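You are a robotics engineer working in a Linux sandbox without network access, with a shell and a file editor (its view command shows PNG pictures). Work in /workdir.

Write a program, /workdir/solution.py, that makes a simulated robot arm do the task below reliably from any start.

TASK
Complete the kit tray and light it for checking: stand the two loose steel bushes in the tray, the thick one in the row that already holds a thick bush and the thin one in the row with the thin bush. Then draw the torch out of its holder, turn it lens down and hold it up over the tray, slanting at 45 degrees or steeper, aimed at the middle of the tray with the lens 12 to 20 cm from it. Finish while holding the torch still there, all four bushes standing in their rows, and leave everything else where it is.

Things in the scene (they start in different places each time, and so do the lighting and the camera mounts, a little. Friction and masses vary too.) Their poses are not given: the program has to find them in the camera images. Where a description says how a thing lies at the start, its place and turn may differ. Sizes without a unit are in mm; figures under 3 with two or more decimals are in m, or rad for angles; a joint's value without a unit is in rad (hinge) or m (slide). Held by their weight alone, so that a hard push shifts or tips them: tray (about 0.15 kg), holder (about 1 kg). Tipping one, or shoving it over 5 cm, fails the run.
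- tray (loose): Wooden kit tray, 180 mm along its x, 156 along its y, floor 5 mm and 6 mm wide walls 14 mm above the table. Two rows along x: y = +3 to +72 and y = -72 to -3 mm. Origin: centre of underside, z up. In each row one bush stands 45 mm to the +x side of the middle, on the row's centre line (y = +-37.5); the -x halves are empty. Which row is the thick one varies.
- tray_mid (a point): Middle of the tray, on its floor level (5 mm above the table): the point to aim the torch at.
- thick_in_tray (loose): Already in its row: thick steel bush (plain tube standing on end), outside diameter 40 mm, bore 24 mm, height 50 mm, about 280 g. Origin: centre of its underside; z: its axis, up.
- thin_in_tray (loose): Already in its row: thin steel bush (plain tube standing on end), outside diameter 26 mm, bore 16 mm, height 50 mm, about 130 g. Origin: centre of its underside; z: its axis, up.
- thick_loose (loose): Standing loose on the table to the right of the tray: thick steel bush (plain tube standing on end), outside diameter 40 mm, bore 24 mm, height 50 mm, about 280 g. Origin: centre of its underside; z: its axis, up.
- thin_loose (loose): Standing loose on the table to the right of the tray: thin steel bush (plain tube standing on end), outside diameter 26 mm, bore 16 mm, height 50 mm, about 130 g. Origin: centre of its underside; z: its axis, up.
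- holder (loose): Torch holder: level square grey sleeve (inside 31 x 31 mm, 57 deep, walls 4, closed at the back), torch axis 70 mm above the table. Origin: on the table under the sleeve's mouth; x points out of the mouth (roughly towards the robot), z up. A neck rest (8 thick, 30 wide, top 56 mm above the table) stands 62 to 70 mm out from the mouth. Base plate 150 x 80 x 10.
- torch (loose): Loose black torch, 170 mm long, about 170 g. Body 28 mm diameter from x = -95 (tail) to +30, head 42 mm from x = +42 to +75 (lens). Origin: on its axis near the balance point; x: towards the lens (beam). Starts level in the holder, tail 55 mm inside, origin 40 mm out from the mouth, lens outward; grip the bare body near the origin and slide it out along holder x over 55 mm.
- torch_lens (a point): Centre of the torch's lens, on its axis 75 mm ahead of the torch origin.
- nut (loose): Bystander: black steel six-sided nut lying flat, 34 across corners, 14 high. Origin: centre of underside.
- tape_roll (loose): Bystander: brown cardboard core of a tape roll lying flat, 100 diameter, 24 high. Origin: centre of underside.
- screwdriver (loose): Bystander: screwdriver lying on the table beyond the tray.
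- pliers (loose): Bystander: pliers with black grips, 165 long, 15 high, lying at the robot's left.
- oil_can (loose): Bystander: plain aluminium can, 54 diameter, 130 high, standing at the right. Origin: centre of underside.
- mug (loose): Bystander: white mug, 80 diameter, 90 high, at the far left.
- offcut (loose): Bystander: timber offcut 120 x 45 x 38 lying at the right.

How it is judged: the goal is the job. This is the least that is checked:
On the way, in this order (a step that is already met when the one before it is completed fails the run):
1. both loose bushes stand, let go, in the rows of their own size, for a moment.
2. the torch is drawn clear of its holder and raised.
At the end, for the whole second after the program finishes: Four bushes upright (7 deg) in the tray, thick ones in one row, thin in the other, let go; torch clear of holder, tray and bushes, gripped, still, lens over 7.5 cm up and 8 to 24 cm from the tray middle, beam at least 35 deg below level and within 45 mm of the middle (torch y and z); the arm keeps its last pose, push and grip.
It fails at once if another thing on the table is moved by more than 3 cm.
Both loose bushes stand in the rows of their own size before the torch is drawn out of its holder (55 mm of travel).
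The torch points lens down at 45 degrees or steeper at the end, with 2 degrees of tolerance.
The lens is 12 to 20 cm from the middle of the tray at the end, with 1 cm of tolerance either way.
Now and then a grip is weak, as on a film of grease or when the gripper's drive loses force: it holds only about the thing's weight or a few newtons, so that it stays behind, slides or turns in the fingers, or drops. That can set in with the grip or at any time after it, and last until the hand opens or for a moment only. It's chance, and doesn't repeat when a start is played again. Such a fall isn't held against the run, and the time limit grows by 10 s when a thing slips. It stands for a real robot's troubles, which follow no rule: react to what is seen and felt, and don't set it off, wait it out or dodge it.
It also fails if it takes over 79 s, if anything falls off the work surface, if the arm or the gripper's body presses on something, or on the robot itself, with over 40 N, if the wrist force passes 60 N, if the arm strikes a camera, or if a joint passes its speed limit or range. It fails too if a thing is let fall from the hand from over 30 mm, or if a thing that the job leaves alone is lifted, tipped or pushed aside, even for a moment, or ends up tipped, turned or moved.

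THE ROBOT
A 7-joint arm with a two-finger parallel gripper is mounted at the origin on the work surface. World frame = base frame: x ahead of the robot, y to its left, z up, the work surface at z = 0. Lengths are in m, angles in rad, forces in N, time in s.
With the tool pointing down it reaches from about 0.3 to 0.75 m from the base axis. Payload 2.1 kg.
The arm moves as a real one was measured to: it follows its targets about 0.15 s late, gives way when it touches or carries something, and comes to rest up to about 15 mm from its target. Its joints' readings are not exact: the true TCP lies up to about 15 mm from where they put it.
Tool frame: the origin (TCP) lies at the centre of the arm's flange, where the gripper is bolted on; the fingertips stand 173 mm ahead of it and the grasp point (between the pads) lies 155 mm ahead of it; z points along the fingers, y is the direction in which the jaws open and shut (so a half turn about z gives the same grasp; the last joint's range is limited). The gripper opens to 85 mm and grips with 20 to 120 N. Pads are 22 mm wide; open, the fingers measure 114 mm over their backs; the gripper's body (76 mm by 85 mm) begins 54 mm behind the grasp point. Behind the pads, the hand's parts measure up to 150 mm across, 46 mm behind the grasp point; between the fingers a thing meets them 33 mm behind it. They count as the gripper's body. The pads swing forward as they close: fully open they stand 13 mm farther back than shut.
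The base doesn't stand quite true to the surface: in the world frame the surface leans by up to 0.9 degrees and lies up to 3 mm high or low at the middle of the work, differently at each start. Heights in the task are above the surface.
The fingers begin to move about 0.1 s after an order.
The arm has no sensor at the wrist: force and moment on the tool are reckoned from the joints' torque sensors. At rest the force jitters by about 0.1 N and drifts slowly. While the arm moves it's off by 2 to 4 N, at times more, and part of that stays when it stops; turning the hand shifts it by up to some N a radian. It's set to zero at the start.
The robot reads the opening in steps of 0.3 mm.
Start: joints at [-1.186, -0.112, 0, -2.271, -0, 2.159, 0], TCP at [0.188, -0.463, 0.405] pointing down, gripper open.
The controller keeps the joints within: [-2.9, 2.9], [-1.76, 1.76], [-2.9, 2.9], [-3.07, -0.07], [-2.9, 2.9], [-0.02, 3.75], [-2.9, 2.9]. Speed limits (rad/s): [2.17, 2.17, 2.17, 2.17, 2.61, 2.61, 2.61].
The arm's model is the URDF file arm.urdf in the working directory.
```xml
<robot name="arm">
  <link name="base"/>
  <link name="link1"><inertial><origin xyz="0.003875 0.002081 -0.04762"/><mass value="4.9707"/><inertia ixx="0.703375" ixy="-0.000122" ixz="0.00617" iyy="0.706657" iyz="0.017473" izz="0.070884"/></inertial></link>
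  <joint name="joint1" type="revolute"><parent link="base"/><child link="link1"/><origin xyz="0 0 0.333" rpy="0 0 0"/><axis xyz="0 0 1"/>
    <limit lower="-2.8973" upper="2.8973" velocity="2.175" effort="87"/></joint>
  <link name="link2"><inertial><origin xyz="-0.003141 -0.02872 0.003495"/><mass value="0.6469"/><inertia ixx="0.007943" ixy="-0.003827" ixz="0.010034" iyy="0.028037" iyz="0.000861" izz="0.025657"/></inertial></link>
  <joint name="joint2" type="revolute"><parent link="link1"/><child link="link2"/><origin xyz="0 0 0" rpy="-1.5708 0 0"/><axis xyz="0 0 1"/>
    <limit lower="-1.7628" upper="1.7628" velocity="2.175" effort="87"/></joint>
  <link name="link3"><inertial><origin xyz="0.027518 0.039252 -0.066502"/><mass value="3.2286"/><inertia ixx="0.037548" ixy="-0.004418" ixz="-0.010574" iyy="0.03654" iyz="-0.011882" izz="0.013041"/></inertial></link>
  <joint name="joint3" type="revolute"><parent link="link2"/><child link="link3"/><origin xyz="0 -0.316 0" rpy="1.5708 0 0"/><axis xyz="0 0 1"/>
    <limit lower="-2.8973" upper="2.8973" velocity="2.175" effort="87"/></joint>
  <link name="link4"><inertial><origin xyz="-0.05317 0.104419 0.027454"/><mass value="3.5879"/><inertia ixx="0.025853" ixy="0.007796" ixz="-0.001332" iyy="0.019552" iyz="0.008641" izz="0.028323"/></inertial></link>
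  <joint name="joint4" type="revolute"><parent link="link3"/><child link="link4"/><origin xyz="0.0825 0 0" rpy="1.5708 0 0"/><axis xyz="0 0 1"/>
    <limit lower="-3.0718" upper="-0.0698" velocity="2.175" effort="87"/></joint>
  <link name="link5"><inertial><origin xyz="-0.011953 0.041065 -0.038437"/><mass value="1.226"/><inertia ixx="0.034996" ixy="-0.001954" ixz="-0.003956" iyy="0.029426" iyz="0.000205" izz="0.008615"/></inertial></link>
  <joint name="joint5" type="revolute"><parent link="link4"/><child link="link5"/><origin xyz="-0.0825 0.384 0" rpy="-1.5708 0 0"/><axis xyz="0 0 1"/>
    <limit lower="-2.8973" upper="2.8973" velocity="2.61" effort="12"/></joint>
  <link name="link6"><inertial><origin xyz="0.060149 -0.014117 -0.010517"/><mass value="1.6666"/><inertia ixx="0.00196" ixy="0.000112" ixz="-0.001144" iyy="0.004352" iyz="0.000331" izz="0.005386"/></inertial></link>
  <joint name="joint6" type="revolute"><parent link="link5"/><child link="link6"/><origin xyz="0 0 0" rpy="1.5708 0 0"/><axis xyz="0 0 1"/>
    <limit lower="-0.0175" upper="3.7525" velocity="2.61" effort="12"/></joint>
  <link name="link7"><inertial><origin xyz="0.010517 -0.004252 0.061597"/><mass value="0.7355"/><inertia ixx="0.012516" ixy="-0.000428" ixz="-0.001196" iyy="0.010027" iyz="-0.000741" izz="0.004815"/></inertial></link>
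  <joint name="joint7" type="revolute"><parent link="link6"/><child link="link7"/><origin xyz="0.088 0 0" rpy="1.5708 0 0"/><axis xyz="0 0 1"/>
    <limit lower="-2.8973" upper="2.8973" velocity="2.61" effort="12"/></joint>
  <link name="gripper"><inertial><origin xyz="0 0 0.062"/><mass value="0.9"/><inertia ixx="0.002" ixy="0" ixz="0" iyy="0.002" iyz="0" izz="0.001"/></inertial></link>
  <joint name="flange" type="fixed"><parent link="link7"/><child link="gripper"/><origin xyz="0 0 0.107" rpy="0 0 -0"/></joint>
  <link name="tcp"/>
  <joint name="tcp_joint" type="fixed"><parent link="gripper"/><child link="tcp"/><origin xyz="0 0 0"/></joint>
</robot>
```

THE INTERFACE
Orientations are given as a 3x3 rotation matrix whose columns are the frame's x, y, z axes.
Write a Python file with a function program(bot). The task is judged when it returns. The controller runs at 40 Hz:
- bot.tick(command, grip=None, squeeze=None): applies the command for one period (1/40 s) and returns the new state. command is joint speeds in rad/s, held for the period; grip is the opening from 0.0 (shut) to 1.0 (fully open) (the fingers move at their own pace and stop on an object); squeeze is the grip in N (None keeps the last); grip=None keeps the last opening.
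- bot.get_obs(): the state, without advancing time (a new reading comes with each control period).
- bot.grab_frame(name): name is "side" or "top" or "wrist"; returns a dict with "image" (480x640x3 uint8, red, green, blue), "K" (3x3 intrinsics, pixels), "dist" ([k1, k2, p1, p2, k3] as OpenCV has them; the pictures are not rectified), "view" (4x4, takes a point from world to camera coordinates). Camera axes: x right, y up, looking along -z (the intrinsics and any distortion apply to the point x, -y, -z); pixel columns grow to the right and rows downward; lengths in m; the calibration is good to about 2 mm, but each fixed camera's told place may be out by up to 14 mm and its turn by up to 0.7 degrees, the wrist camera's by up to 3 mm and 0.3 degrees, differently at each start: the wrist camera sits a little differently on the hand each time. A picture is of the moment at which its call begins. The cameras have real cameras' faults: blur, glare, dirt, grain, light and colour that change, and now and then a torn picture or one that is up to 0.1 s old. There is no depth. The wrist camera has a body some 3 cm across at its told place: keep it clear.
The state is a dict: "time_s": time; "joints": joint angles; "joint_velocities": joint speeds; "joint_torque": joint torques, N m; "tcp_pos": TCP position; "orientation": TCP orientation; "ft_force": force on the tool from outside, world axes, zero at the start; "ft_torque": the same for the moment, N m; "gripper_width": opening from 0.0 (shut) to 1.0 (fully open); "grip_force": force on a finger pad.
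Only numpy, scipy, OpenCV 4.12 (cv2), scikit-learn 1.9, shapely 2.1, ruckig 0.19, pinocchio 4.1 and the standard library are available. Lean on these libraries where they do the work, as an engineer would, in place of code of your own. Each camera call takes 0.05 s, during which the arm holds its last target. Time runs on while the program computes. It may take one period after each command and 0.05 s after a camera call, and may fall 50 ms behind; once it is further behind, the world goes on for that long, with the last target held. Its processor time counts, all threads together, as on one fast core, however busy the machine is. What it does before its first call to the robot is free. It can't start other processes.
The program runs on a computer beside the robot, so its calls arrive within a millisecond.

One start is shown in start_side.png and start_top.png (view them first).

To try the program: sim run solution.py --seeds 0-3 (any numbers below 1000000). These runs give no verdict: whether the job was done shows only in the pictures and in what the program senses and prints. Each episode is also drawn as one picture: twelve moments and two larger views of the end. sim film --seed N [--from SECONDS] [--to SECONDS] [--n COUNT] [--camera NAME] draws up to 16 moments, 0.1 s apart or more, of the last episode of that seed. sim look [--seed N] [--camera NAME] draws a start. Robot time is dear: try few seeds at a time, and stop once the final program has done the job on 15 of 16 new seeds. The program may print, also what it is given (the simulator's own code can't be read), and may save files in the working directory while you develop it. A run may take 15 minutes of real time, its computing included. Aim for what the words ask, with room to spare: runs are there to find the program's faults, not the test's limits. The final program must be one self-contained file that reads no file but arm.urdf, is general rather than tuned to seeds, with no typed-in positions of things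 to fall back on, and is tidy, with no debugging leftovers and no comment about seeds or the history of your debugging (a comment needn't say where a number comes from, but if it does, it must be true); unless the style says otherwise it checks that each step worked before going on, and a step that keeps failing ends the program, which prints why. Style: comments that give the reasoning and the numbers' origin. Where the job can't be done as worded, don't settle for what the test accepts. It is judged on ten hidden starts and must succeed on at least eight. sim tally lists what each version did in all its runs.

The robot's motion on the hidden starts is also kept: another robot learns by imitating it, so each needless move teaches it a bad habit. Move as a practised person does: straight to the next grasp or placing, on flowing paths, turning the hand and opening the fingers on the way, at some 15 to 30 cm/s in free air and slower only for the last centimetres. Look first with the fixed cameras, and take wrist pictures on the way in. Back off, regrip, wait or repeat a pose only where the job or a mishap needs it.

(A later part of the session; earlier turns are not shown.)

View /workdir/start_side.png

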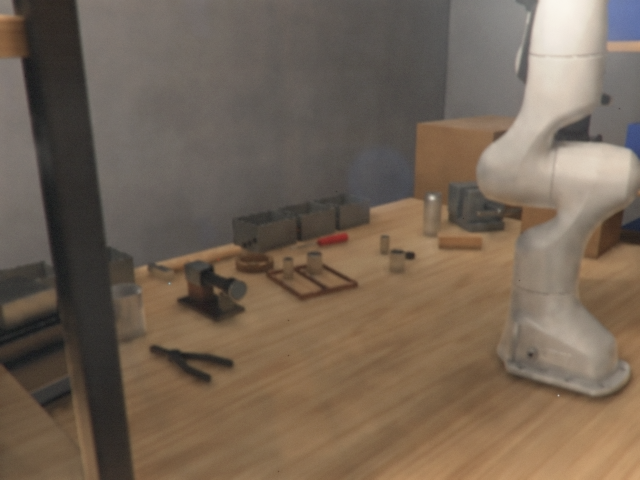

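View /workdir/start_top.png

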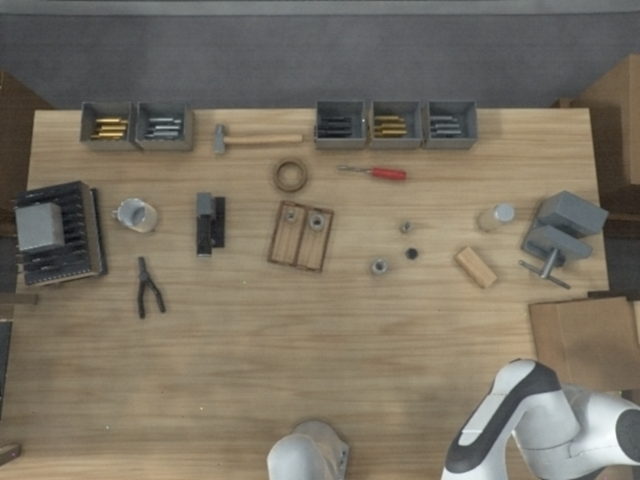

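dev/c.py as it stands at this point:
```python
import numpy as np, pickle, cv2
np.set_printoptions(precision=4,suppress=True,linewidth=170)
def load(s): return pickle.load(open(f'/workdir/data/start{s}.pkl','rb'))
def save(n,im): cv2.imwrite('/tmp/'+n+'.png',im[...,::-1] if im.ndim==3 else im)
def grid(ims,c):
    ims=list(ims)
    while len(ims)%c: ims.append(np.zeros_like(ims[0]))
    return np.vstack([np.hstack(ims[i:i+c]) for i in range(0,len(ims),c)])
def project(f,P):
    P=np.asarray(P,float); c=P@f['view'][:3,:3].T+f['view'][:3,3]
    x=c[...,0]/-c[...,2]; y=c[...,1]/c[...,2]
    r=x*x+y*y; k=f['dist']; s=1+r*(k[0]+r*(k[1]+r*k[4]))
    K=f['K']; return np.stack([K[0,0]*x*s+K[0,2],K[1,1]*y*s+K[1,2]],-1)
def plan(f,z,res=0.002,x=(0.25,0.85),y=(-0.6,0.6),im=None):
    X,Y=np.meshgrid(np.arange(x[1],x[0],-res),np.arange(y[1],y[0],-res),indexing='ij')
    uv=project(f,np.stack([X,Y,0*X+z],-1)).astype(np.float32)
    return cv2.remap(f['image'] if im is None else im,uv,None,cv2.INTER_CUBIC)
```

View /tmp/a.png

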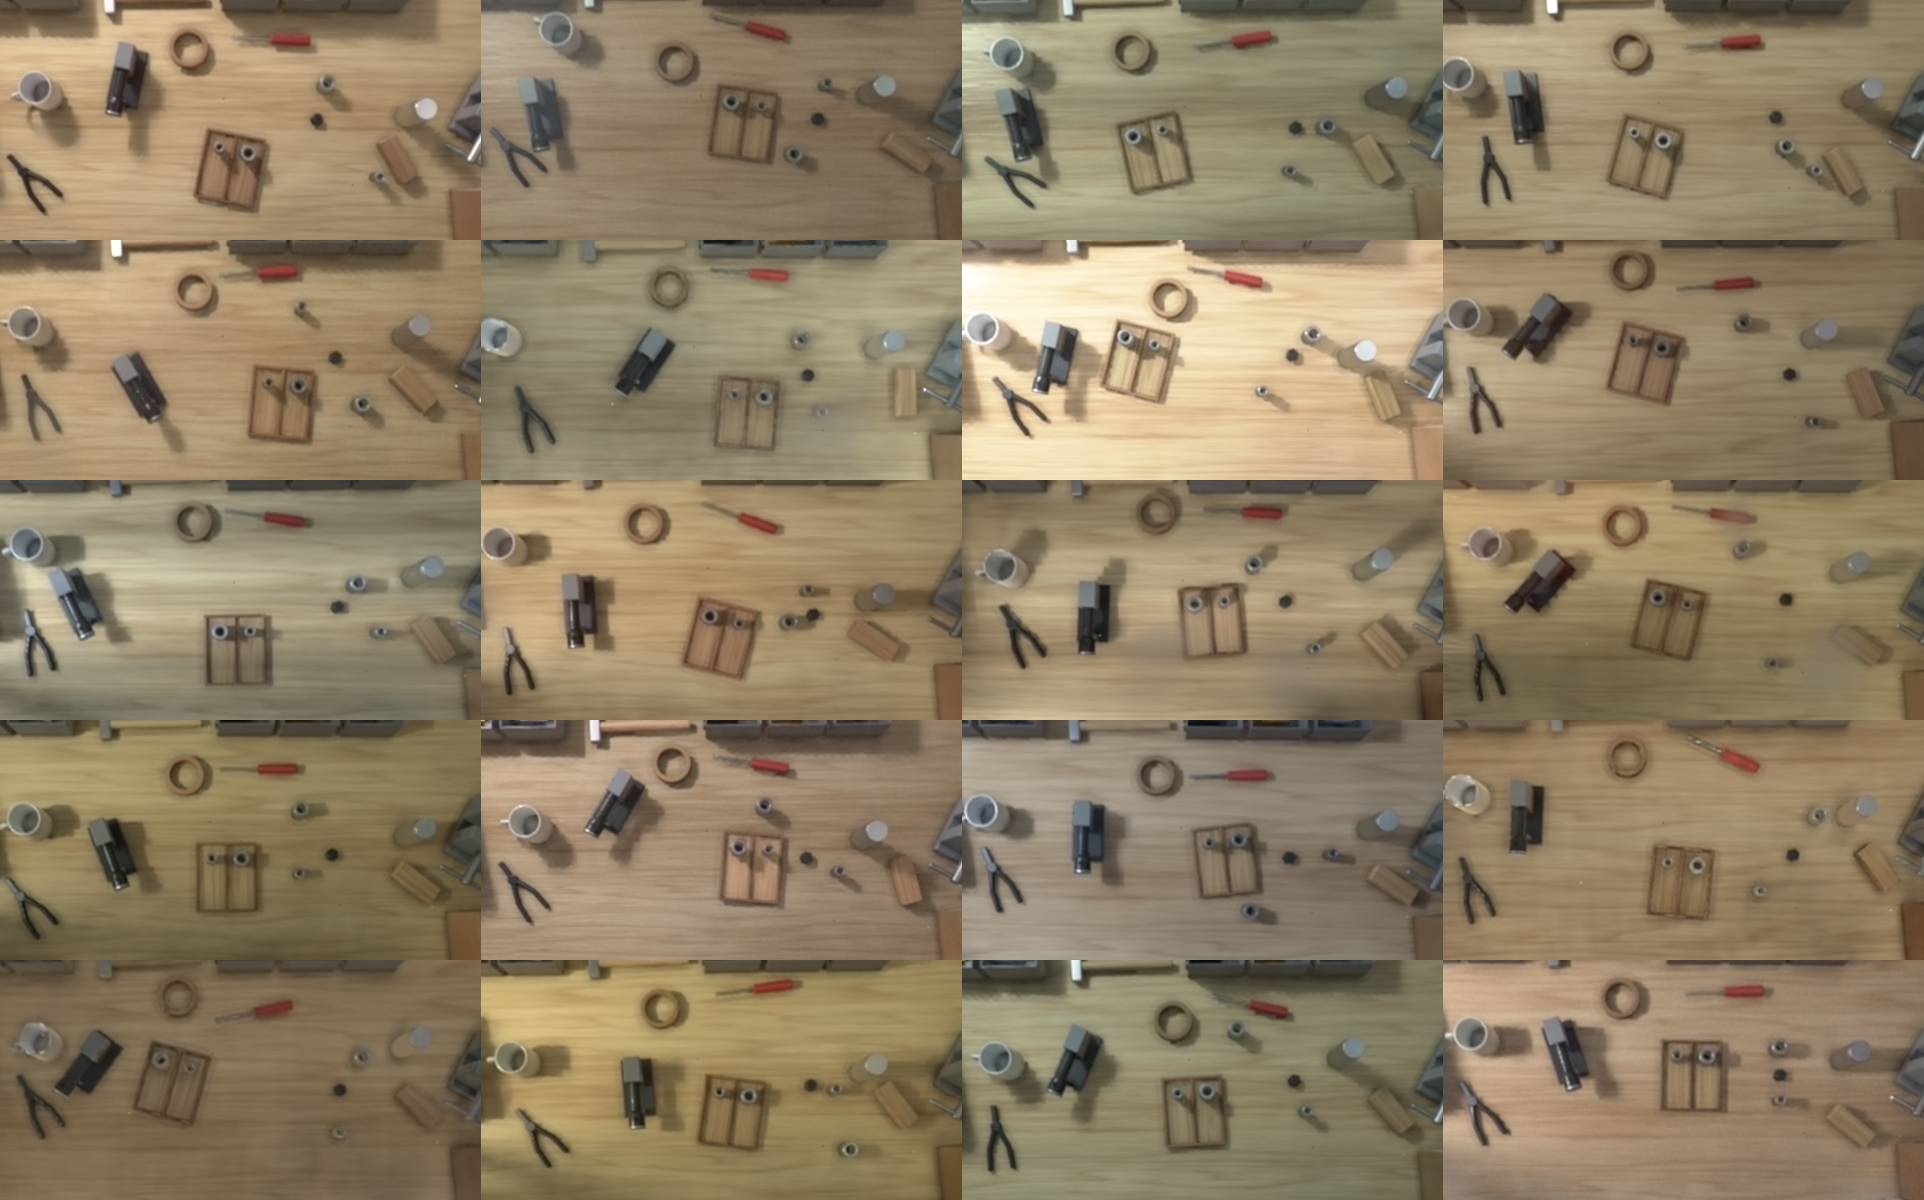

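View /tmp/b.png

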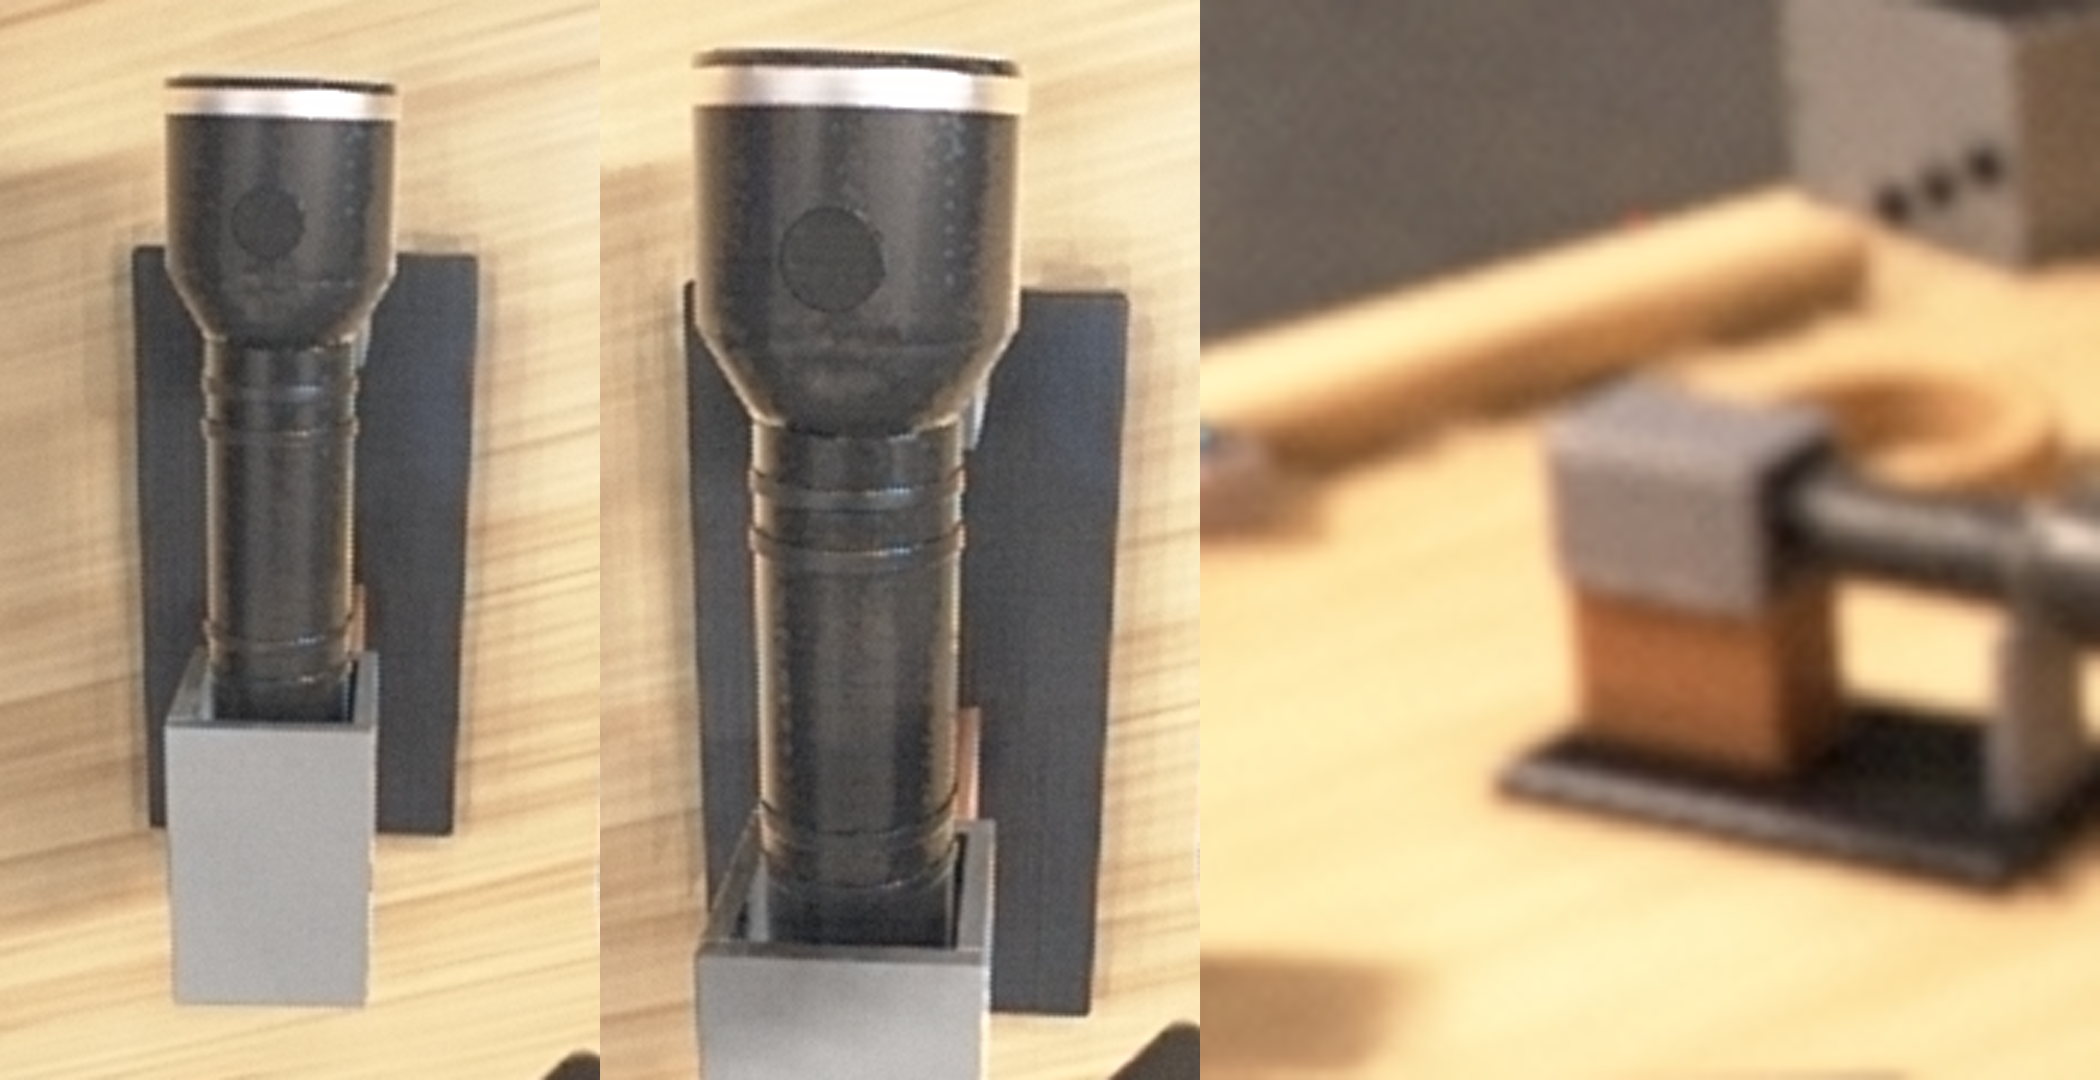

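```bash
cd /workdir/dev; cat > p1_head.py <<'E'
"""Complete the kit tray with the two loose bushes, then light it with the torch.

The top camera gives the layout, good to a centimetre or two. On the way in to each thing the
wrist camera fits that thing's edges, which puts it in the arm's own slightly wrong frame, and
the goal is corrected in flight. Moves are overlapping smooth strokes, so the hand stops only to
grip or let go. Lengths are in m, angles in rad; things' sizes are those of the task description.
"""
from collections import deque, namedtuple

import cv2
import numpy as np
import pinocchio as pin
from shapely import LineString, MultiPoint, Point

MM = 1e-3
DEG = np.pi / 180
DT = 1 / 40

Bush = namedtuple("Bush", "name radius bore mass")
THICK = Bush("thick", 20 * MM, 12 * MM, 0.28)
THIN = Bush("thin", 13 * MM, 8 * MM, 0.13)
BUSH_HEIGHT = 50 * MM
TRAY_FLOOR, TRAY_WALL = 5 * MM, 14 * MM
SLOT_X, ROW_Y = 45 * MM, 37.5 * MM
TORCH_IN_HOLDER = np.array([40, 0, 70]) * MM
TORCH_LENS, TORCH_RADIUS, TORCH_MASS = 75 * MM, 14 * MM, 0.17
SLEEVE_TOP = 91 * MM        # the torch's underside at 56, plus 31 inside, plus the 4 mm wall


class Failure(Exception):
    """A step that cannot be done; the text says why."""


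class Slip(Exception):
    """The grip is not holding the thing as it should."""


def rot_z(a):
    return pin.rpy.rpyToMatrix(0.0, 0.0, float(a))


def wrap(a, period=2 * np.pi):
    return (a + period / 2) % period - period / 2


def placed(pose, points):
    """World positions of points given in the frame of a thing at pose = (x, y, z, yaw)."""
    return np.asarray(points) @ rot_z(pose[3]).T + pose[:3]


def box(x0, x1, y0, y1, z0, z1):
    """Corners of a box given in mm."""
    return np.array([[x, y, z] for x in (x0, x1) for y in (y0, y1) for z in (z0, z1)]) * MM


def disc(radius, z, n=24):
    a = np.arange(n) * 2 * np.pi / n
    return np.c_[radius * np.cos(a), radius * np.sin(a), np.full(n, z)]


def post(radius, height):
    return np.r_[disc(radius, 0), disc(radius, height)]


def rod(radius, x0, x1, z):
    """A cylinder lying along x with its axis at height z."""
    return np.r_[disc(radius, x0), disc(radius, x1)][:, [2, 0, 1]] + [0, 0, z]


# ---------------------------------------------------------------- pictures

class Picture:
    """A frame as two channels: log brightness, and twice log(blue / red).

    Logs turn the changing light into a mere offset. The second channel tells steel from wood
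    and hardly shows shadows; it is doubled to give it about the contrast of the first.
    """
    LOG = np.log(np.arange(256, dtype=np.float32) + 10)     # + 10 tames the grain in the dark
    MIX = np.array([[0.3, 0.5, 0.2], [-2, 0, 2]], np.float32)

    def __init__(self, frame):
        self.K, self.dist, self.view = frame["K"], frame["dist"], frame["view"]
        self.eye = np.linalg.inv(self.view)[:3, 3]
        self.tones = cv2.transform(cv2.LUT(frame["image"], self.LOG), self.MIX)

    def pixels(self, points):
        c = points @ self.view[:3, :3].T + self.view[:3, 3]
        depth = np.maximum(-c[..., 2], 0.01)
        x, y = c[..., 0] / depth, -c[..., 1] / depth
        k1, k2, p1, p2, k3 = self.dist
        r = x * x + y * y
        s = 1 + r * (k1 + r * (k2 + r * k3))
        u = x * s + 2 * p1 * x * y + p2 * (r + 2 * x * x)
        v = y * s + 2 * p2 * x * y + p1 * (r + 2 * y * y)
        return np.stack([self.K[0, 0] * u + self.K[0, 2], self.K[1, 1] * v + self.K[1, 2]], -1)


def sample(image, pixels):
    return cv2.remap(image, pixels.astype(np.float32), None, cv2.INTER_LINEAR,
                     borderMode=cv2.BORDER_REPLICATE)


E
cat > p2_top.py <<'E'
# ---------------------------------------------------------------- the layout, from the top camera

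# A thing's look: the height of its telling face, and convex parts painted back to front, each
# with its rough (brightness, blueness) against the bench's wood in Picture's units.
Look = namedtuple("Look", "height parts")
STEEL, BLACK, BROWN = (-0.1, 0.7), (-1.0, 0.6), (-0.5, -0.4)


def standing_look(bush):
    return Look(BUSH_HEIGHT, [(post(bush.radius, BUSH_HEIGHT), (-0.3, 0.1)),
                              (disc(bush.radius, BUSH_HEIGHT), STEEL),
                              (disc(bush.bore, BUSH_HEIGHT), (-0.7, 0.5))])


def torch_parts(x, z):
    return [(rod(TORCH_RADIUS, x - 95 * MM, x + 42 * MM, z), BLACK),
            (rod(21 * MM, x + 40 * MM, x + TORCH_LENS, z), BLACK)]


TRAY_LOOK = Look(TRAY_WALL, [(box(-90, 90, -78, 78, 0, 14), BROWN),
                             (box(-84, 84, 3, 72, 14, 14), (-0.1, -0.15)),
                             (box(-84, 84, -72, -3, 14, 14), (-0.1, -0.15))])
HOLDER_LOOK = Look(0.06, [(box(-75, 75, -40, 40, 0, 10), BLACK),
                          (box(-61, 0, -19.5, 19.5, 10, 91), (-0.7, 0.0)),
                          *torch_parts(TORCH_IN_HOLDER[0], TORCH_IN_HOLDER[2]),
                          (box(-61, 0, -19.5, 19.5, 91, 91), (-0.15, 0.9))])
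NUT_LOOK = Look(14 * MM, [(post(16 * MM, 14 * MM), BLACK)])
CAN_LOOK = Look(0.13, [(post(27 * MM, 0.13), (-0.2, 0.1)), (disc(27 * MM, 0.13), (0.0, 0.9))])
OFFCUT_LOOK = Look(38 * MM, [(box(-60, 60, -22.5, 22.5, 0, 38), (-0.2, -0.3)),
                             (box(-60, 60, -22.5, 22.5, 38, 38), (0.0, -0.35))])


class Plan:
    """The picture redrawn to scale on the level plane at a look's height."""
    BORDER = 9 * MM         # bare wood round each template

    def __init__(self, picture, look, low, high, step):
        self.picture, self.look, self.step = picture, look, step
        self.middle = (np.asarray(low) + high) / 2
        reach = max(np.linalg.norm(p[:, :2], axis=1).max() for p, _ in look.parts) + 0.04
        self.corner = np.asarray(low) - reach
        shape = np.ceil((np.asarray(high) + reach - self.corner) / step).astype(int)
        self.xy = self.corner + step * np.indices(shape).transpose(1, 2, 0)
        self.inside = ((self.xy >= low) & (self.xy <= high)).all(-1)
        points = np.dstack([self.xy, np.full(shape, look.height)])
        self.tones = sample(picture.tones, picture.pixels(points))
        self.tones -= cv2.mean(self.tones)[:2]

    def template(self, yaw):
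        """The look as the camera would see it at the plan's middle, and its origin's cell."""
        eye = self.picture.eye - np.r_[self.middle, 0]
        outlines = []
        for points, _ in self.look.parts:
            ray = points @ rot_z(yaw).T - eye
            outlines.append((eye + ray * (self.look.height - eye[2]) / ray[:, 2:])[:, :2])
        every = np.concatenate(outlines)
        origin = np.ceil((self.BORDER - every.min(0)) / self.step).astype(int)
        size = origin + np.ceil((self.BORDER + every.max(0)) / self.step).astype(int) + 1
        fine = np.zeros((*(4 * size), 2), np.float32)
        for outline, (_, tone) in zip(outlines, self.look.parts):
            cells = np.rint(4 * (outline / self.step + origin) + 1.5).astype(np.int32)
            cv2.fillConvexPoly(fine, cv2.convexHull(cells[:, ::-1].copy()), tone)
        blurred = cv2.GaussianBlur(fine, (0, 0), 4 * 2 * MM / self.step)
        return cv2.resize(blurred, size[::-1], interpolation=cv2.INTER_AREA), origin

    def scores(self, yaw):
        """Correlation with the look for every cell, damped where the picture is nearly blank."""
        template, (r, c) = self.template(yaw)
        template -= cv2.mean(template)[:2]
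        h, w = template.shape[:2]
        product = cv2.matchTemplate(self.tones, template, cv2.TM_CCORR) / (h * w)
        window = dict(ddepth=-1, ksize=(w, h), anchor=(0, 0))
        spread = cv2.sqrBoxFilter(self.tones, **window) - cv2.boxFilter(self.tones, **window) ** 2
        rows, cols = product.shape
        spread = spread[:rows, :cols, 0] + spread[:rows, :cols, 1] + 0.08 ** 2
        scores = np.full(self.inside.shape, -1, np.float32)
        scores[r:r + rows, c:c + cols] = product / np.sqrt(spread * (template ** 2).sum() / (h * w))
        return np.where(self.inside, scores, -1)

    def best(self, yaws):
        found = []
        for yaw in yaws:
            scores = self.scores(yaw)
            cell = np.unravel_index(scores.argmax(), scores.shape)
            found.append((scores[cell], np.r_[self.xy[cell], 0, yaw]))
        return max(found, key=lambda f: f[0])


def refine(picture, look, pose, reach=0.012, turn=0.0):
    """(score, pose) of the best match within `reach` and `turn` of a rough pose."""
    yaws = pose[3] + np.linspace(-turn, turn, 7 if turn else 1)
    return Plan(picture, look, pose[:2] - reach, pose[:2] + reach, 1.5 * MM).best(yaws)


def locate(picture, look, area, yaws, step):
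    """(score, pose) of the best match in an area."""
    _, pose = Plan(picture, look, *area, step).best(yaws)
    return refine(picture, look, pose, 0.015, 0.75 * (yaws[1] - yaws[0]) if len(yaws) > 1 else 0)


def spots(picture, look, area, count):
    """Poses of the best few separate matches of a round thing."""
    plan = Plan(picture, look, *area, 2.5 * MM)
    scores, poses = plan.scores(0), []
    for _ in range(count):
        cell = np.unravel_index(scores.argmax(), scores.shape)
        poses.append(np.r_[plan.xy[cell], 0, 0])
        cv2.circle(scores, (int(cell[1]), int(cell[0])), 10, -1, -1)
    return poses


E
cat > t_top.py <<'E'
from c import *
import time,itertools
exec(open('p1_head.py').read()+open('p2_top.py').read())
cv2.setNumThreads(1)
out=[]
for s in range(32):
    f=load(s)[1]['top']
    t0=time.process_time()
    im=np.sort([a['image'] for a in f],0)[1]
    P=Picture(dict(f[0],image=im))
    ts,tray=locate(P,TRAY_LOOK,((0.35,-0.3),(0.7,0.3)),np.arange(-90,90,6)*DEG,4*MM); t1=time.process_time()
    hs,hold=locate(P,HOLDER_LOOK,((0.4,tray[1]+0.1),(0.75,0.55)),np.pi+np.arange(-60,61,10)*DEG,6*MM); t2=time.process_time()
    right=((0.28,-0.58),(0.77,tray[1]))
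    cs,can=locate(P,CAN_LOOK,right,[0],5*MM)
    os_,off=locate(P,OFFCUT_LOOK,((0.28,-0.6),(0.77,tray[1]-0.17)),np.arange(-90,90,15)*DEG,6*MM); t3=time.process_time()
    rows=[[refine(P,standing_look(b),np.r_[placed(tray,[x,y,0]),0],0.005)[0] for b in (THICK,THIN)] for x in (SLOT_X,-SLOT_X) for y in (ROW_Y,-ROW_Y)]
    c=[]
    for p in spots(P,standing_look(THIN),right,7)+spots(P,standing_look(THICK),right,5):
        l=(p[:3]-tray[:3])@rot_z(tray[3])
        if (abs(l[0])<.095 and abs(l[1])<.083) or any(np.linalg.norm(p[:2]-q[0][:2])<.02 for q in c): continue
        c.append((p,[refine(P,l,p,0.015)[0] for l in (standing_look(THICK),standing_look(THIN),NUT_LOOK)]))
    t4=time.process_time()
    print(s,'tray %.2f'%ts,tray[[0,1,3]].round(2),'hold %.2f'%hs,hold[[0,1,3]].round(2),'can %.2f off %.2f'%(cs,os_),np.round(rows,2).ravel(),np.diff([t0,t1,t2,t3,t4]).round(2))
    c.sort(key=lambda a:-max(a[1]))
    print('     ',*[f'{p[:2].round(2)}{np.round(v,2)}' for p,v in c[:5]])
    v=im.copy()
    for look,pose in ((TRAY_LOOK,tray),(HOLDER_LOOK,hold),(CAN_LOOK,can),(OFFCUT_LOOK,off)):
        for pts,_ in look.parts: cv2.polylines(v,[cv2.convexHull(np.rint(P.pixels(placed(pose,pts))).astype(np.int32))],True,(0,255,0))
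    out.append(v[140:340,130:540])
save('a',grid(out,4))
E
python3 t_top.py
```

```text
0 tray 0.63 [ 0.55 -0.11 -0.29] hold 0.84 [0.59 0.3  2.84] can 0.83 off 0.61 [ 0.51  0.72  0.62  0.52 -0.16 -0.12 -0.09 -0.09] [0.17 0.07 0.04 0.06]
      [ 0.51 -0.28][0.69 0.71 0.91] [ 0.53 -0.34][0.82 0.66 0.58] [ 0.66 -0.21][0.67 0.78 0.64] [ 0.68 -0.53][0.47 0.3  0.18] [ 0.49 -0.58][0.31 0.38 0.17]
1 tray 0.55 [0.45 0.1  0.29] hold 0.86 [0.65 0.27 3.4 ] can 0.74 off 0.55 [ 0.73  0.67  0.56  0.73 -0.06 -0.02 -0.06 -0.03] [0.18 0.06 0.05 0.07]
      [ 0.51 -0.31][0.63 0.68 0.84] [ 0.36 -0.34][0.63 0.74 0.75] [ 0.59 -0.28][0.75 0.64 0.62] [ 0.65 -0.47][0.68 0.49 0.49] [ 0.53 -0.58][0.44 0.41 0.27]
2 tray 0.62 [ 0.49 -0.13 -0.24] hold 0.78 [0.54 0.36 2.88] can 0.80 off 0.51 [ 0.69  0.62  0.45  0.62 -0.03 -0.05 -0.08 -0.03] [0.16 0.06 0.05 0.06]
      [ 0.6  -0.33][0.57 0.58 0.82] [ 0.37 -0.29][0.78 0.62 0.54] [ 0.62 -0.26][0.59 0.67 0.63] [ 0.67 -0.45][0.58 0.4  0.43] [ 0.5  -0.58][0.26 0.36 0.1 ]
3 tray 0.49 [ 0.55 -0.01  0.08] hold 0.66 [0.56 0.41 3.01] can 0.84 off 0.51 [ 0.71  0.63  0.51  0.62 -0.08 -0.07 -0.13 -0.07] [0.17 0.07 0.04 0.07]
      [ 0.53 -0.34][0.64 0.64 0.87] [ 0.53 -0.44][0.8  0.64 0.57] [ 0.66 -0.14][0.6  0.72 0.7 ] [ 0.64 -0.48][0.46 0.29 0.23] [ 0.74 -0.07][0.32 0.34 0.41]
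4 tray 0.62 [ 0.57  0.07 -0.26] hold 0.58 [0.62 0.32 3.14] can 0.81 off 0.52 [ 0.45  0.57  0.65  0.53 -0.02 -0.02 -0.02 -0.04] [0.16 0.06 0.05 0.07]
      [ 0.4  -0.25][0.82 0.63 0.64] [ 0.52 -0.29][0.52 0.52 0.77] [ 0.54 -0.36][0.58 0.68 0.69] [ 0.6  -0.46][0.41 0.27 0.06] [ 0.74 -0.03][0.31 0.34 0.4 ]
5 tray 0.53 [ 0.5  -0.02 -0.13] hold 0.85 [0.57 0.26 3.49] can 0.79 off 0.58 [ 0.74  0.72  0.48  0.69 -0.08 -0.02 -0.13 -0.1 ] [0.16 0.06 0.04 0.07]
      [ 0.57 -0.35][0.67 0.69 0.89] [ 0.42 -0.42][0.78 0.65 0.54] [ 0.68 -0.18][0.55 0.69 0.67] [ 0.41 -0.57][0.33 0.31 0.47] [ 0.48 -0.58][0.32 0.39 0.13]
6 tray 0.41 [ 0.48  0.01 -0.05] hold 0.82 [0.62 0.29 3.14] can 0.86 off 0.54 [ 0.74  0.61  0.53  0.71 -0.02 -0.02 -0.03 -0.03] [0.16 0.06 0.05 0.07]
      [ 0.51 -0.34][0.63 0.66 0.86] [ 0.41 -0.41][0.79 0.61 0.45] [ 0.57 -0.29][0.64 0.78 0.56] [ 0.6  -0.45][0.49 0.32 0.19] [ 0.76 -0.07][0.39 0.39 0.39]
7 tray 0.53 [ 0.43 -0.02 -0.18] hold 0.85 [0.61 0.3  2.75] can 0.89 off 0.64 [ 0.55  0.66  0.74  0.62 -0.13 -0.11 -0.16 -0.14] [0.16 0.07 0.05 0.07]
      [ 0.53 -0.29][0.62 0.61 0.85] [ 0.66 -0.19][0.79 0.65 0.62] [ 0.39 -0.38][0.68 0.72 0.64] [ 0.61 -0.45][0.59 0.39 0.34] [ 0.73 -0.1 ][0.3  0.31 0.37]
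8 tray 0.42 [ 0.5  -0.08  0.18] hold 0.85 [0.53 0.26 3.4 ] can 0.76 off 0.48 [ 0.61  0.78  0.7   0.6  -0.06 -0.07 -0.13 -0.11] [0.15 0.06 0.04 0.05]
      [ 0.51 -0.35][0.67 0.68 0.89] [ 0.6  -0.34][0.69 0.77 0.57] [ 0.44 -0.45][0.71 0.5  0.33] [ 0.63 -0.53][0.5  0.32 0.24] [ 0.73 -0.1 ][0.41 0.44 0.43]
9 tray 0.61 [ 0.53 -0.04  0.18] hold 0.74 [0.59 0.34 2.84] can 0.78 off 0.58 [ 0.49  0.66  0.72  0.66 -0.06 -0.08 -0.15 -0.13] [0.18 0.07 0.05 0.07]
      [ 0.58 -0.32][0.61 0.64 0.84] [ 0.59 -0.2 ][0.79 0.67 0.6 ] [ 0.36 -0.41][0.6  0.7  0.66] [ 0.63 -0.49][0.41 0.28 0.1 ] [ 0.5  -0.58][0.31 0.39 0.17]
10 tray 0.61 [ 0.55 -0.16 -0.24] hold 0.83 [0.59 0.28 2.62] can 0.86 off 0.63 [ 0.55  0.72  0.72  0.61 -0.06 -0.08 -0.09 -0.08] [0.17 0.08 0.05 0.05]
      [ 0.54 -0.34][0.63 0.63 0.85] [ 0.46 -0.32][0.82 0.67 0.61] [ 0.6  -0.35][0.69 0.76 0.64] [ 0.6  -0.47][0.52 0.34 0.28] [ 0.48 -0.58][0.34 0.44 0.29]
11 tray 0.55 [ 0.43 -0.13 -0.29] hold 0.71 [0.55 0.26 3.32] can 0.78 off 0.44 [ 0.45  0.67  0.62  0.61 -0.17 -0.1  -0.15 -0.1 ] [0.17 0.07 0.05 0.06]
      [ 0.51 -0.3 ][0.66 0.68 0.88] [ 0.49 -0.36][0.76 0.64 0.51] [ 0.36 -0.24][0.57 0.7  0.55] [ 0.59 -0.49][0.51 0.34 0.36] [ 0.38 -0.55][0.38 0.38 0.45]
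12 tray 0.62 [ 0.43 -0.03 -0.21] hold 0.78 [0.67 0.24 2.92] can 0.73 off 0.58 [ 0.41  0.6   0.65  0.55 -0.   -0.04 -0.09 -0.1 ] [0.17 0.06 0.05 0.06]
      [ 0.55 -0.25][0.55 0.58 0.8 ] [ 0.64 -0.27][0.74 0.59 0.54] [ 0.41 -0.4 ][0.47 0.68 0.52] [ 0.48 -0.58][0.38 0.42 0.29] [ 0.76 -0.08][0.21 0.26 0.28]
13 tray 0.50 [ 0.54 -0.11 -0.16] hold 0.74 [0.59 0.41 3.36] can 0.79 off 0.47 [ 0.71  0.63  0.47  0.64 -0.11 -0.1  -0.18 -0.14] [0.17 0.07 0.05 0.06]
      [ 0.55 -0.3 ][0.71 0.74 0.89] [ 0.47 -0.23][0.78 0.67 0.57] [ 0.64 -0.32][0.6  0.68 0.62] [ 0.42 -0.58][0.39 0.37 0.4 ] [ 0.64 -0.45][0.36 0.25 0.09]
14 tray 0.56 [0.47 0.07 0.24] hold 0.81 [0.56 0.42 3.49] can 0.69 off 0.59 [ 0.7   0.66  0.5   0.69 -0.1  -0.07 -0.08 -0.05] [0.16 0.07 0.05 0.07]
      [ 0.53 -0.29][0.65 0.69 0.89] [ 0.53 -0.36][0.83 0.68 0.52] [ 0.42 -0.27][0.61 0.73 0.67] [ 0.49 -0.58][0.38 0.47 0.31] [ 0.74 -0.09][0.37 0.35 0.46]
15 tray 0.55 [ 0.46  0.04 -0.29] hold 0.82 [0.6  0.36 3.32] can 0.75 off 0.55 [ 0.43  0.61  0.63  0.57 -0.05 -0.05 -0.06 -0.06] [0.17 0.06 0.05 0.07]
      [ 0.56 -0.29][0.64 0.68 0.87] [ 0.48 -0.31][0.76 0.6  0.46] [ 0.42 -0.38][0.49 0.7  0.49] [ 0.63 -0.52][0.45 0.29 0.11] [ 0.74 -0.09][0.37 0.35 0.42]
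16 tray 0.58 [ 0.44 -0.16 -0.1 ] hold 0.90 [0.5  0.21 3.67] can 0.78 off 0.53 [ 0.55  0.69  0.69  0.6   0.    0.02 -0.1  -0.09] [0.17 0.07 0.05 0.06]
      [ 0.56 -0.29][0.61 0.62 0.84] [ 0.44 -0.35][0.76 0.61 0.48] [ 0.68 -0.21][0.53 0.6  0.57] [ 0.64 -0.49][0.46 0.31 0.14] [ 0.43 -0.54][0.36 0.33 0.45]
17 tray 0.48 [ 0.42 -0.12 -0.1 ] hold 0.89 [0.56 0.14 2.57] can 0.87 off 0.56 [ 0.58  0.74  0.7   0.65 -0.14 -0.12 -0.14 -0.09] [0.17 0.08 0.04 0.06]
      [ 0.51 -0.27][0.71 0.7  0.9 ] [ 0.6  -0.25][0.8  0.64 0.65] [ 0.6  -0.49][0.56 0.35 0.28] [ 0.42 -0.3 ][0.51 0.55 0.4 ] [ 0.52 -0.58][0.46 0.42 0.2 ]
18 tray 0.55 [ 0.55  0.11 -0.26] hold 0.77 [0.58 0.33 2.92] can 0.76 off 0.49 [ 0.62  0.55  0.45  0.59 -0.03 -0.01 -0.03 -0.06] [0.17 0.06 0.05 0.07]
      [ 0.56 -0.28][0.59 0.62 0.83] [ 0.61 -0.33][0.78 0.65 0.56] [ 0.47 -0.2 ][0.6  0.74 0.61] [ 0.54 -0.58][0.44 0.42 0.09] [ 0.57 -0.45][0.39 0.28 0.12]
19 tray 0.63 [ 0.55  0.05 -0.26] hold 0.77 [0.65 0.31 2.44] can 0.85 off 0.50 [ 0.47  0.6   0.68  0.54 -0.01 -0.04 -0.05 -0.07] [0.16 0.07 0.05 0.07]
      [ 0.52 -0.32][0.55 0.55 0.8 ] [ 0.4  -0.38][0.62 0.73 0.65] [ 0.64 -0.2 ][0.7  0.58 0.61] [ 0.56 -0.58][0.5  0.47 0.28] [ 0.63 -0.4 ][0.49 0.32 0.21]
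20 tray 0.42 [ 0.43 -0.04  0.03] hold 0.78 [0.56 0.37 3.58] can 0.78 off 0.39 [ 0.69  0.72  0.47  0.6  -0.02 -0.02 -0.08 -0.03] [0.16 0.07 0.05 0.06]
      [ 0.53 -0.3 ][0.64 0.7  0.89] [ 0.47 -0.4 ][0.69 0.79 0.6 ] [ 0.59 -0.34][0.79 0.65 0.51] [ 0.64 -0.54][0.51 0.34 0.32] [ 0.77 -0.05][0.38 0.4  0.37]
21 tray 0.61 [ 0.46 -0.05 -0.24] hold 0.72 [0.55 0.31 3.23] can 0.83 off 0.48 [ 0.72  0.57  0.51  0.67 -0.02 -0.01 -0.08 -0.09] [0.16 0.06 0.05 0.06]
      [ 0.51 -0.29][0.54 0.54 0.77] [ 0.5  -0.22][0.76 0.59 0.64] [ 0.58 -0.27][0.61 0.69 0.67] [ 0.57 -0.46][0.59 0.4  0.36] [ 0.55 -0.45][0.56 0.37 0.14]
22 tray 0.50 [ 0.5  -0.08  0.1 ] hold 0.85 [0.53 0.23 3.1 ] can 0.85 off 0.41 [ 0.65  0.62  0.41  0.66 -0.05 -0.07 -0.08 -0.06] [0.16 0.06 0.04 0.06]
      [ 0.55 -0.26][0.62 0.65 0.87] [ 0.64 -0.18][0.8  0.67 0.61] [ 0.43 -0.33][0.6  0.75 0.57] [ 0.66 -0.49][0.53 0.35 0.22] [ 0.77 -0.08][0.34 0.37 0.38]
23 tray 0.62 [ 0.5  -0.02 -0.24] hold 0.79 [0.61 0.3  2.4 ] can 0.82 off 0.34 [ 0.7   0.5   0.49  0.65 -0.04 -0.07 -0.03 -0.09] [0.16 0.07 0.05 0.06]
      [ 0.55 -0.31][0.5  0.48 0.76] [ 0.68 -0.2 ][0.74 0.58 0.55] [ 0.39 -0.28][0.64 0.71 0.66] [ 0.65 -0.49][0.57 0.39 0.36] [ 0.63 -0.48][0.56 0.37 0.12]
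24 tray 0.48 [ 0.46 -0.02  0.  ] hold 0.80 [0.54 0.28 3.49] can 0.86 off 0.46 [ 0.59  0.72  0.74  0.57 -0.04 -0.07 -0.06 -0.07] [0.17 0.06 0.05 0.07]
      [ 0.52 -0.29][0.6  0.56 0.81] [ 0.63 -0.2 ][0.79 0.62 0.54] [ 0.47 -0.2 ][0.62 0.73 0.61] [ 0.58 -0.51][0.52 0.34 0.23] [ 0.53 -0.58][0.46 0.42 0.24]
25 tray 0.51 [ 0.48 -0.13 -0.08] hold 0.78 [0.66 0.21 2.62] can 0.78 off 0.41 [ 0.7   0.65  0.46  0.68 -0.11 -0.13 -0.15 -0.12] [0.16 0.07 0.04 0.06]
      [ 0.51 -0.27][0.63 0.66 0.86] [ 0.64 -0.16][0.69 0.61 0.54] [ 0.47 -0.35][0.55 0.69 0.62] [ 0.58 -0.43][0.37 0.25 0.09] [ 0.48 -0.58][0.36 0.35 0.23]
26 tray 0.51 [ 0.5  -0.12  0.13] hold 0.72 [0.58 0.24 3.14] can 0.74 off 0.37 [ 0.6   0.77  0.7   0.7  -0.08 -0.08 -0.15 -0.11] [0.17 0.06 0.05 0.06]
      [ 0.51 -0.27][0.67 0.7  0.9 ] [ 0.37 -0.17][0.77 0.76 0.67] [ 0.52 -0.38][0.62 0.72 0.68] [ 0.46 -0.58][0.42 0.48 0.3 ] [ 0.6 -0.5][0.45 0.29 0.11]
27 tray 0.57 [ 0.45 -0.05 -0.1 ] hold 0.85 [0.63 0.35 3.05] can 0.84 off 0.67 [ 0.48  0.65  0.69  0.47 -0.09 -0.08 -0.06 -0.04] [0.17 0.07 0.05 0.07]
      [ 0.51 -0.33][0.59 0.6  0.82] [ 0.61 -0.39][0.77 0.53 0.49] [ 0.42 -0.24][0.57 0.62 0.37] [ 0.64 -0.51][0.61 0.42 0.35] [ 0.62 -0.49][0.6  0.4  0.09]
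28 tray 0.54 [ 0.55  0.12 -0.29] hold 0.88 [0.61 0.33 2.53] can 0.82 off 0.55 [ 0.52  0.44  0.4   0.57 -0.02 -0.03 -0.03 -0.04] [0.17 0.07 0.05 0.07]
      [ 0.53 -0.3 ][0.7  0.68 0.87] [ 0.61 -0.35][0.76 0.52 0.5 ] [ 0.42 -0.3 ][0.56 0.61 0.3 ] [ 0.66 -0.5 ][0.59 0.42 0.29] [ 0.7  -0.01][0.43 0.43 0.42]
29 tray 0.56 [ 0.47 -0.08 -0.13] hold 0.78 [0.54 0.16 3.23] can 0.81 off 0.30 [ 0.46  0.63  0.67  0.53 -0.03 -0.06 -0.03 -0.06] [0.17 0.07 0.05 0.06]
      [ 0.54 -0.28][0.62 0.59 0.81] [ 0.38 -0.37][0.81 0.54 0.41] [ 0.53 -0.34][0.62 0.73 0.56] [ 0.59 -0.43][0.46 0.31 0.14] [ 0.77 -0.08][0.3  0.33 0.36]
30 tray 0.53 [ 0.47 -0.03  0.08] hold 0.81 [0.62 0.27 2.75] can 0.82 off 0.55 [ 0.52  0.72  0.67  0.63 -0.01 -0.01 -0.06 -0.05] [0.16 0.07 0.05 0.06]
      [ 0.55 -0.29][0.64 0.67 0.86] [ 0.47 -0.31][0.6  0.75 0.59] [ 0.68 -0.14][0.74 0.62 0.53] [ 0.64 -0.43][0.47 0.3  0.21] [ 0.48 -0.58][0.33 0.42 0.19]
31 tray 0.51 [ 0.57 -0.08 -0.03] hold 0.80 [0.63 0.25 3.49] can 0.80 off 0.44 [ 0.47  0.68  0.62  0.57 -0.13 -0.13 -0.14 -0.08] [0.17 0.07 0.05 0.06]
      [ 0.56 -0.3 ][0.61 0.62 0.85] [ 0.5  -0.29][0.64 0.76 0.57] [ 0.63 -0.29][0.76 0.59 0.47] [ 0.63 -0.5 ][0.54 0.35 0.38] [ 0.77 -0.08][0.37 0.38 0.43]
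```

View /tmp/a.png

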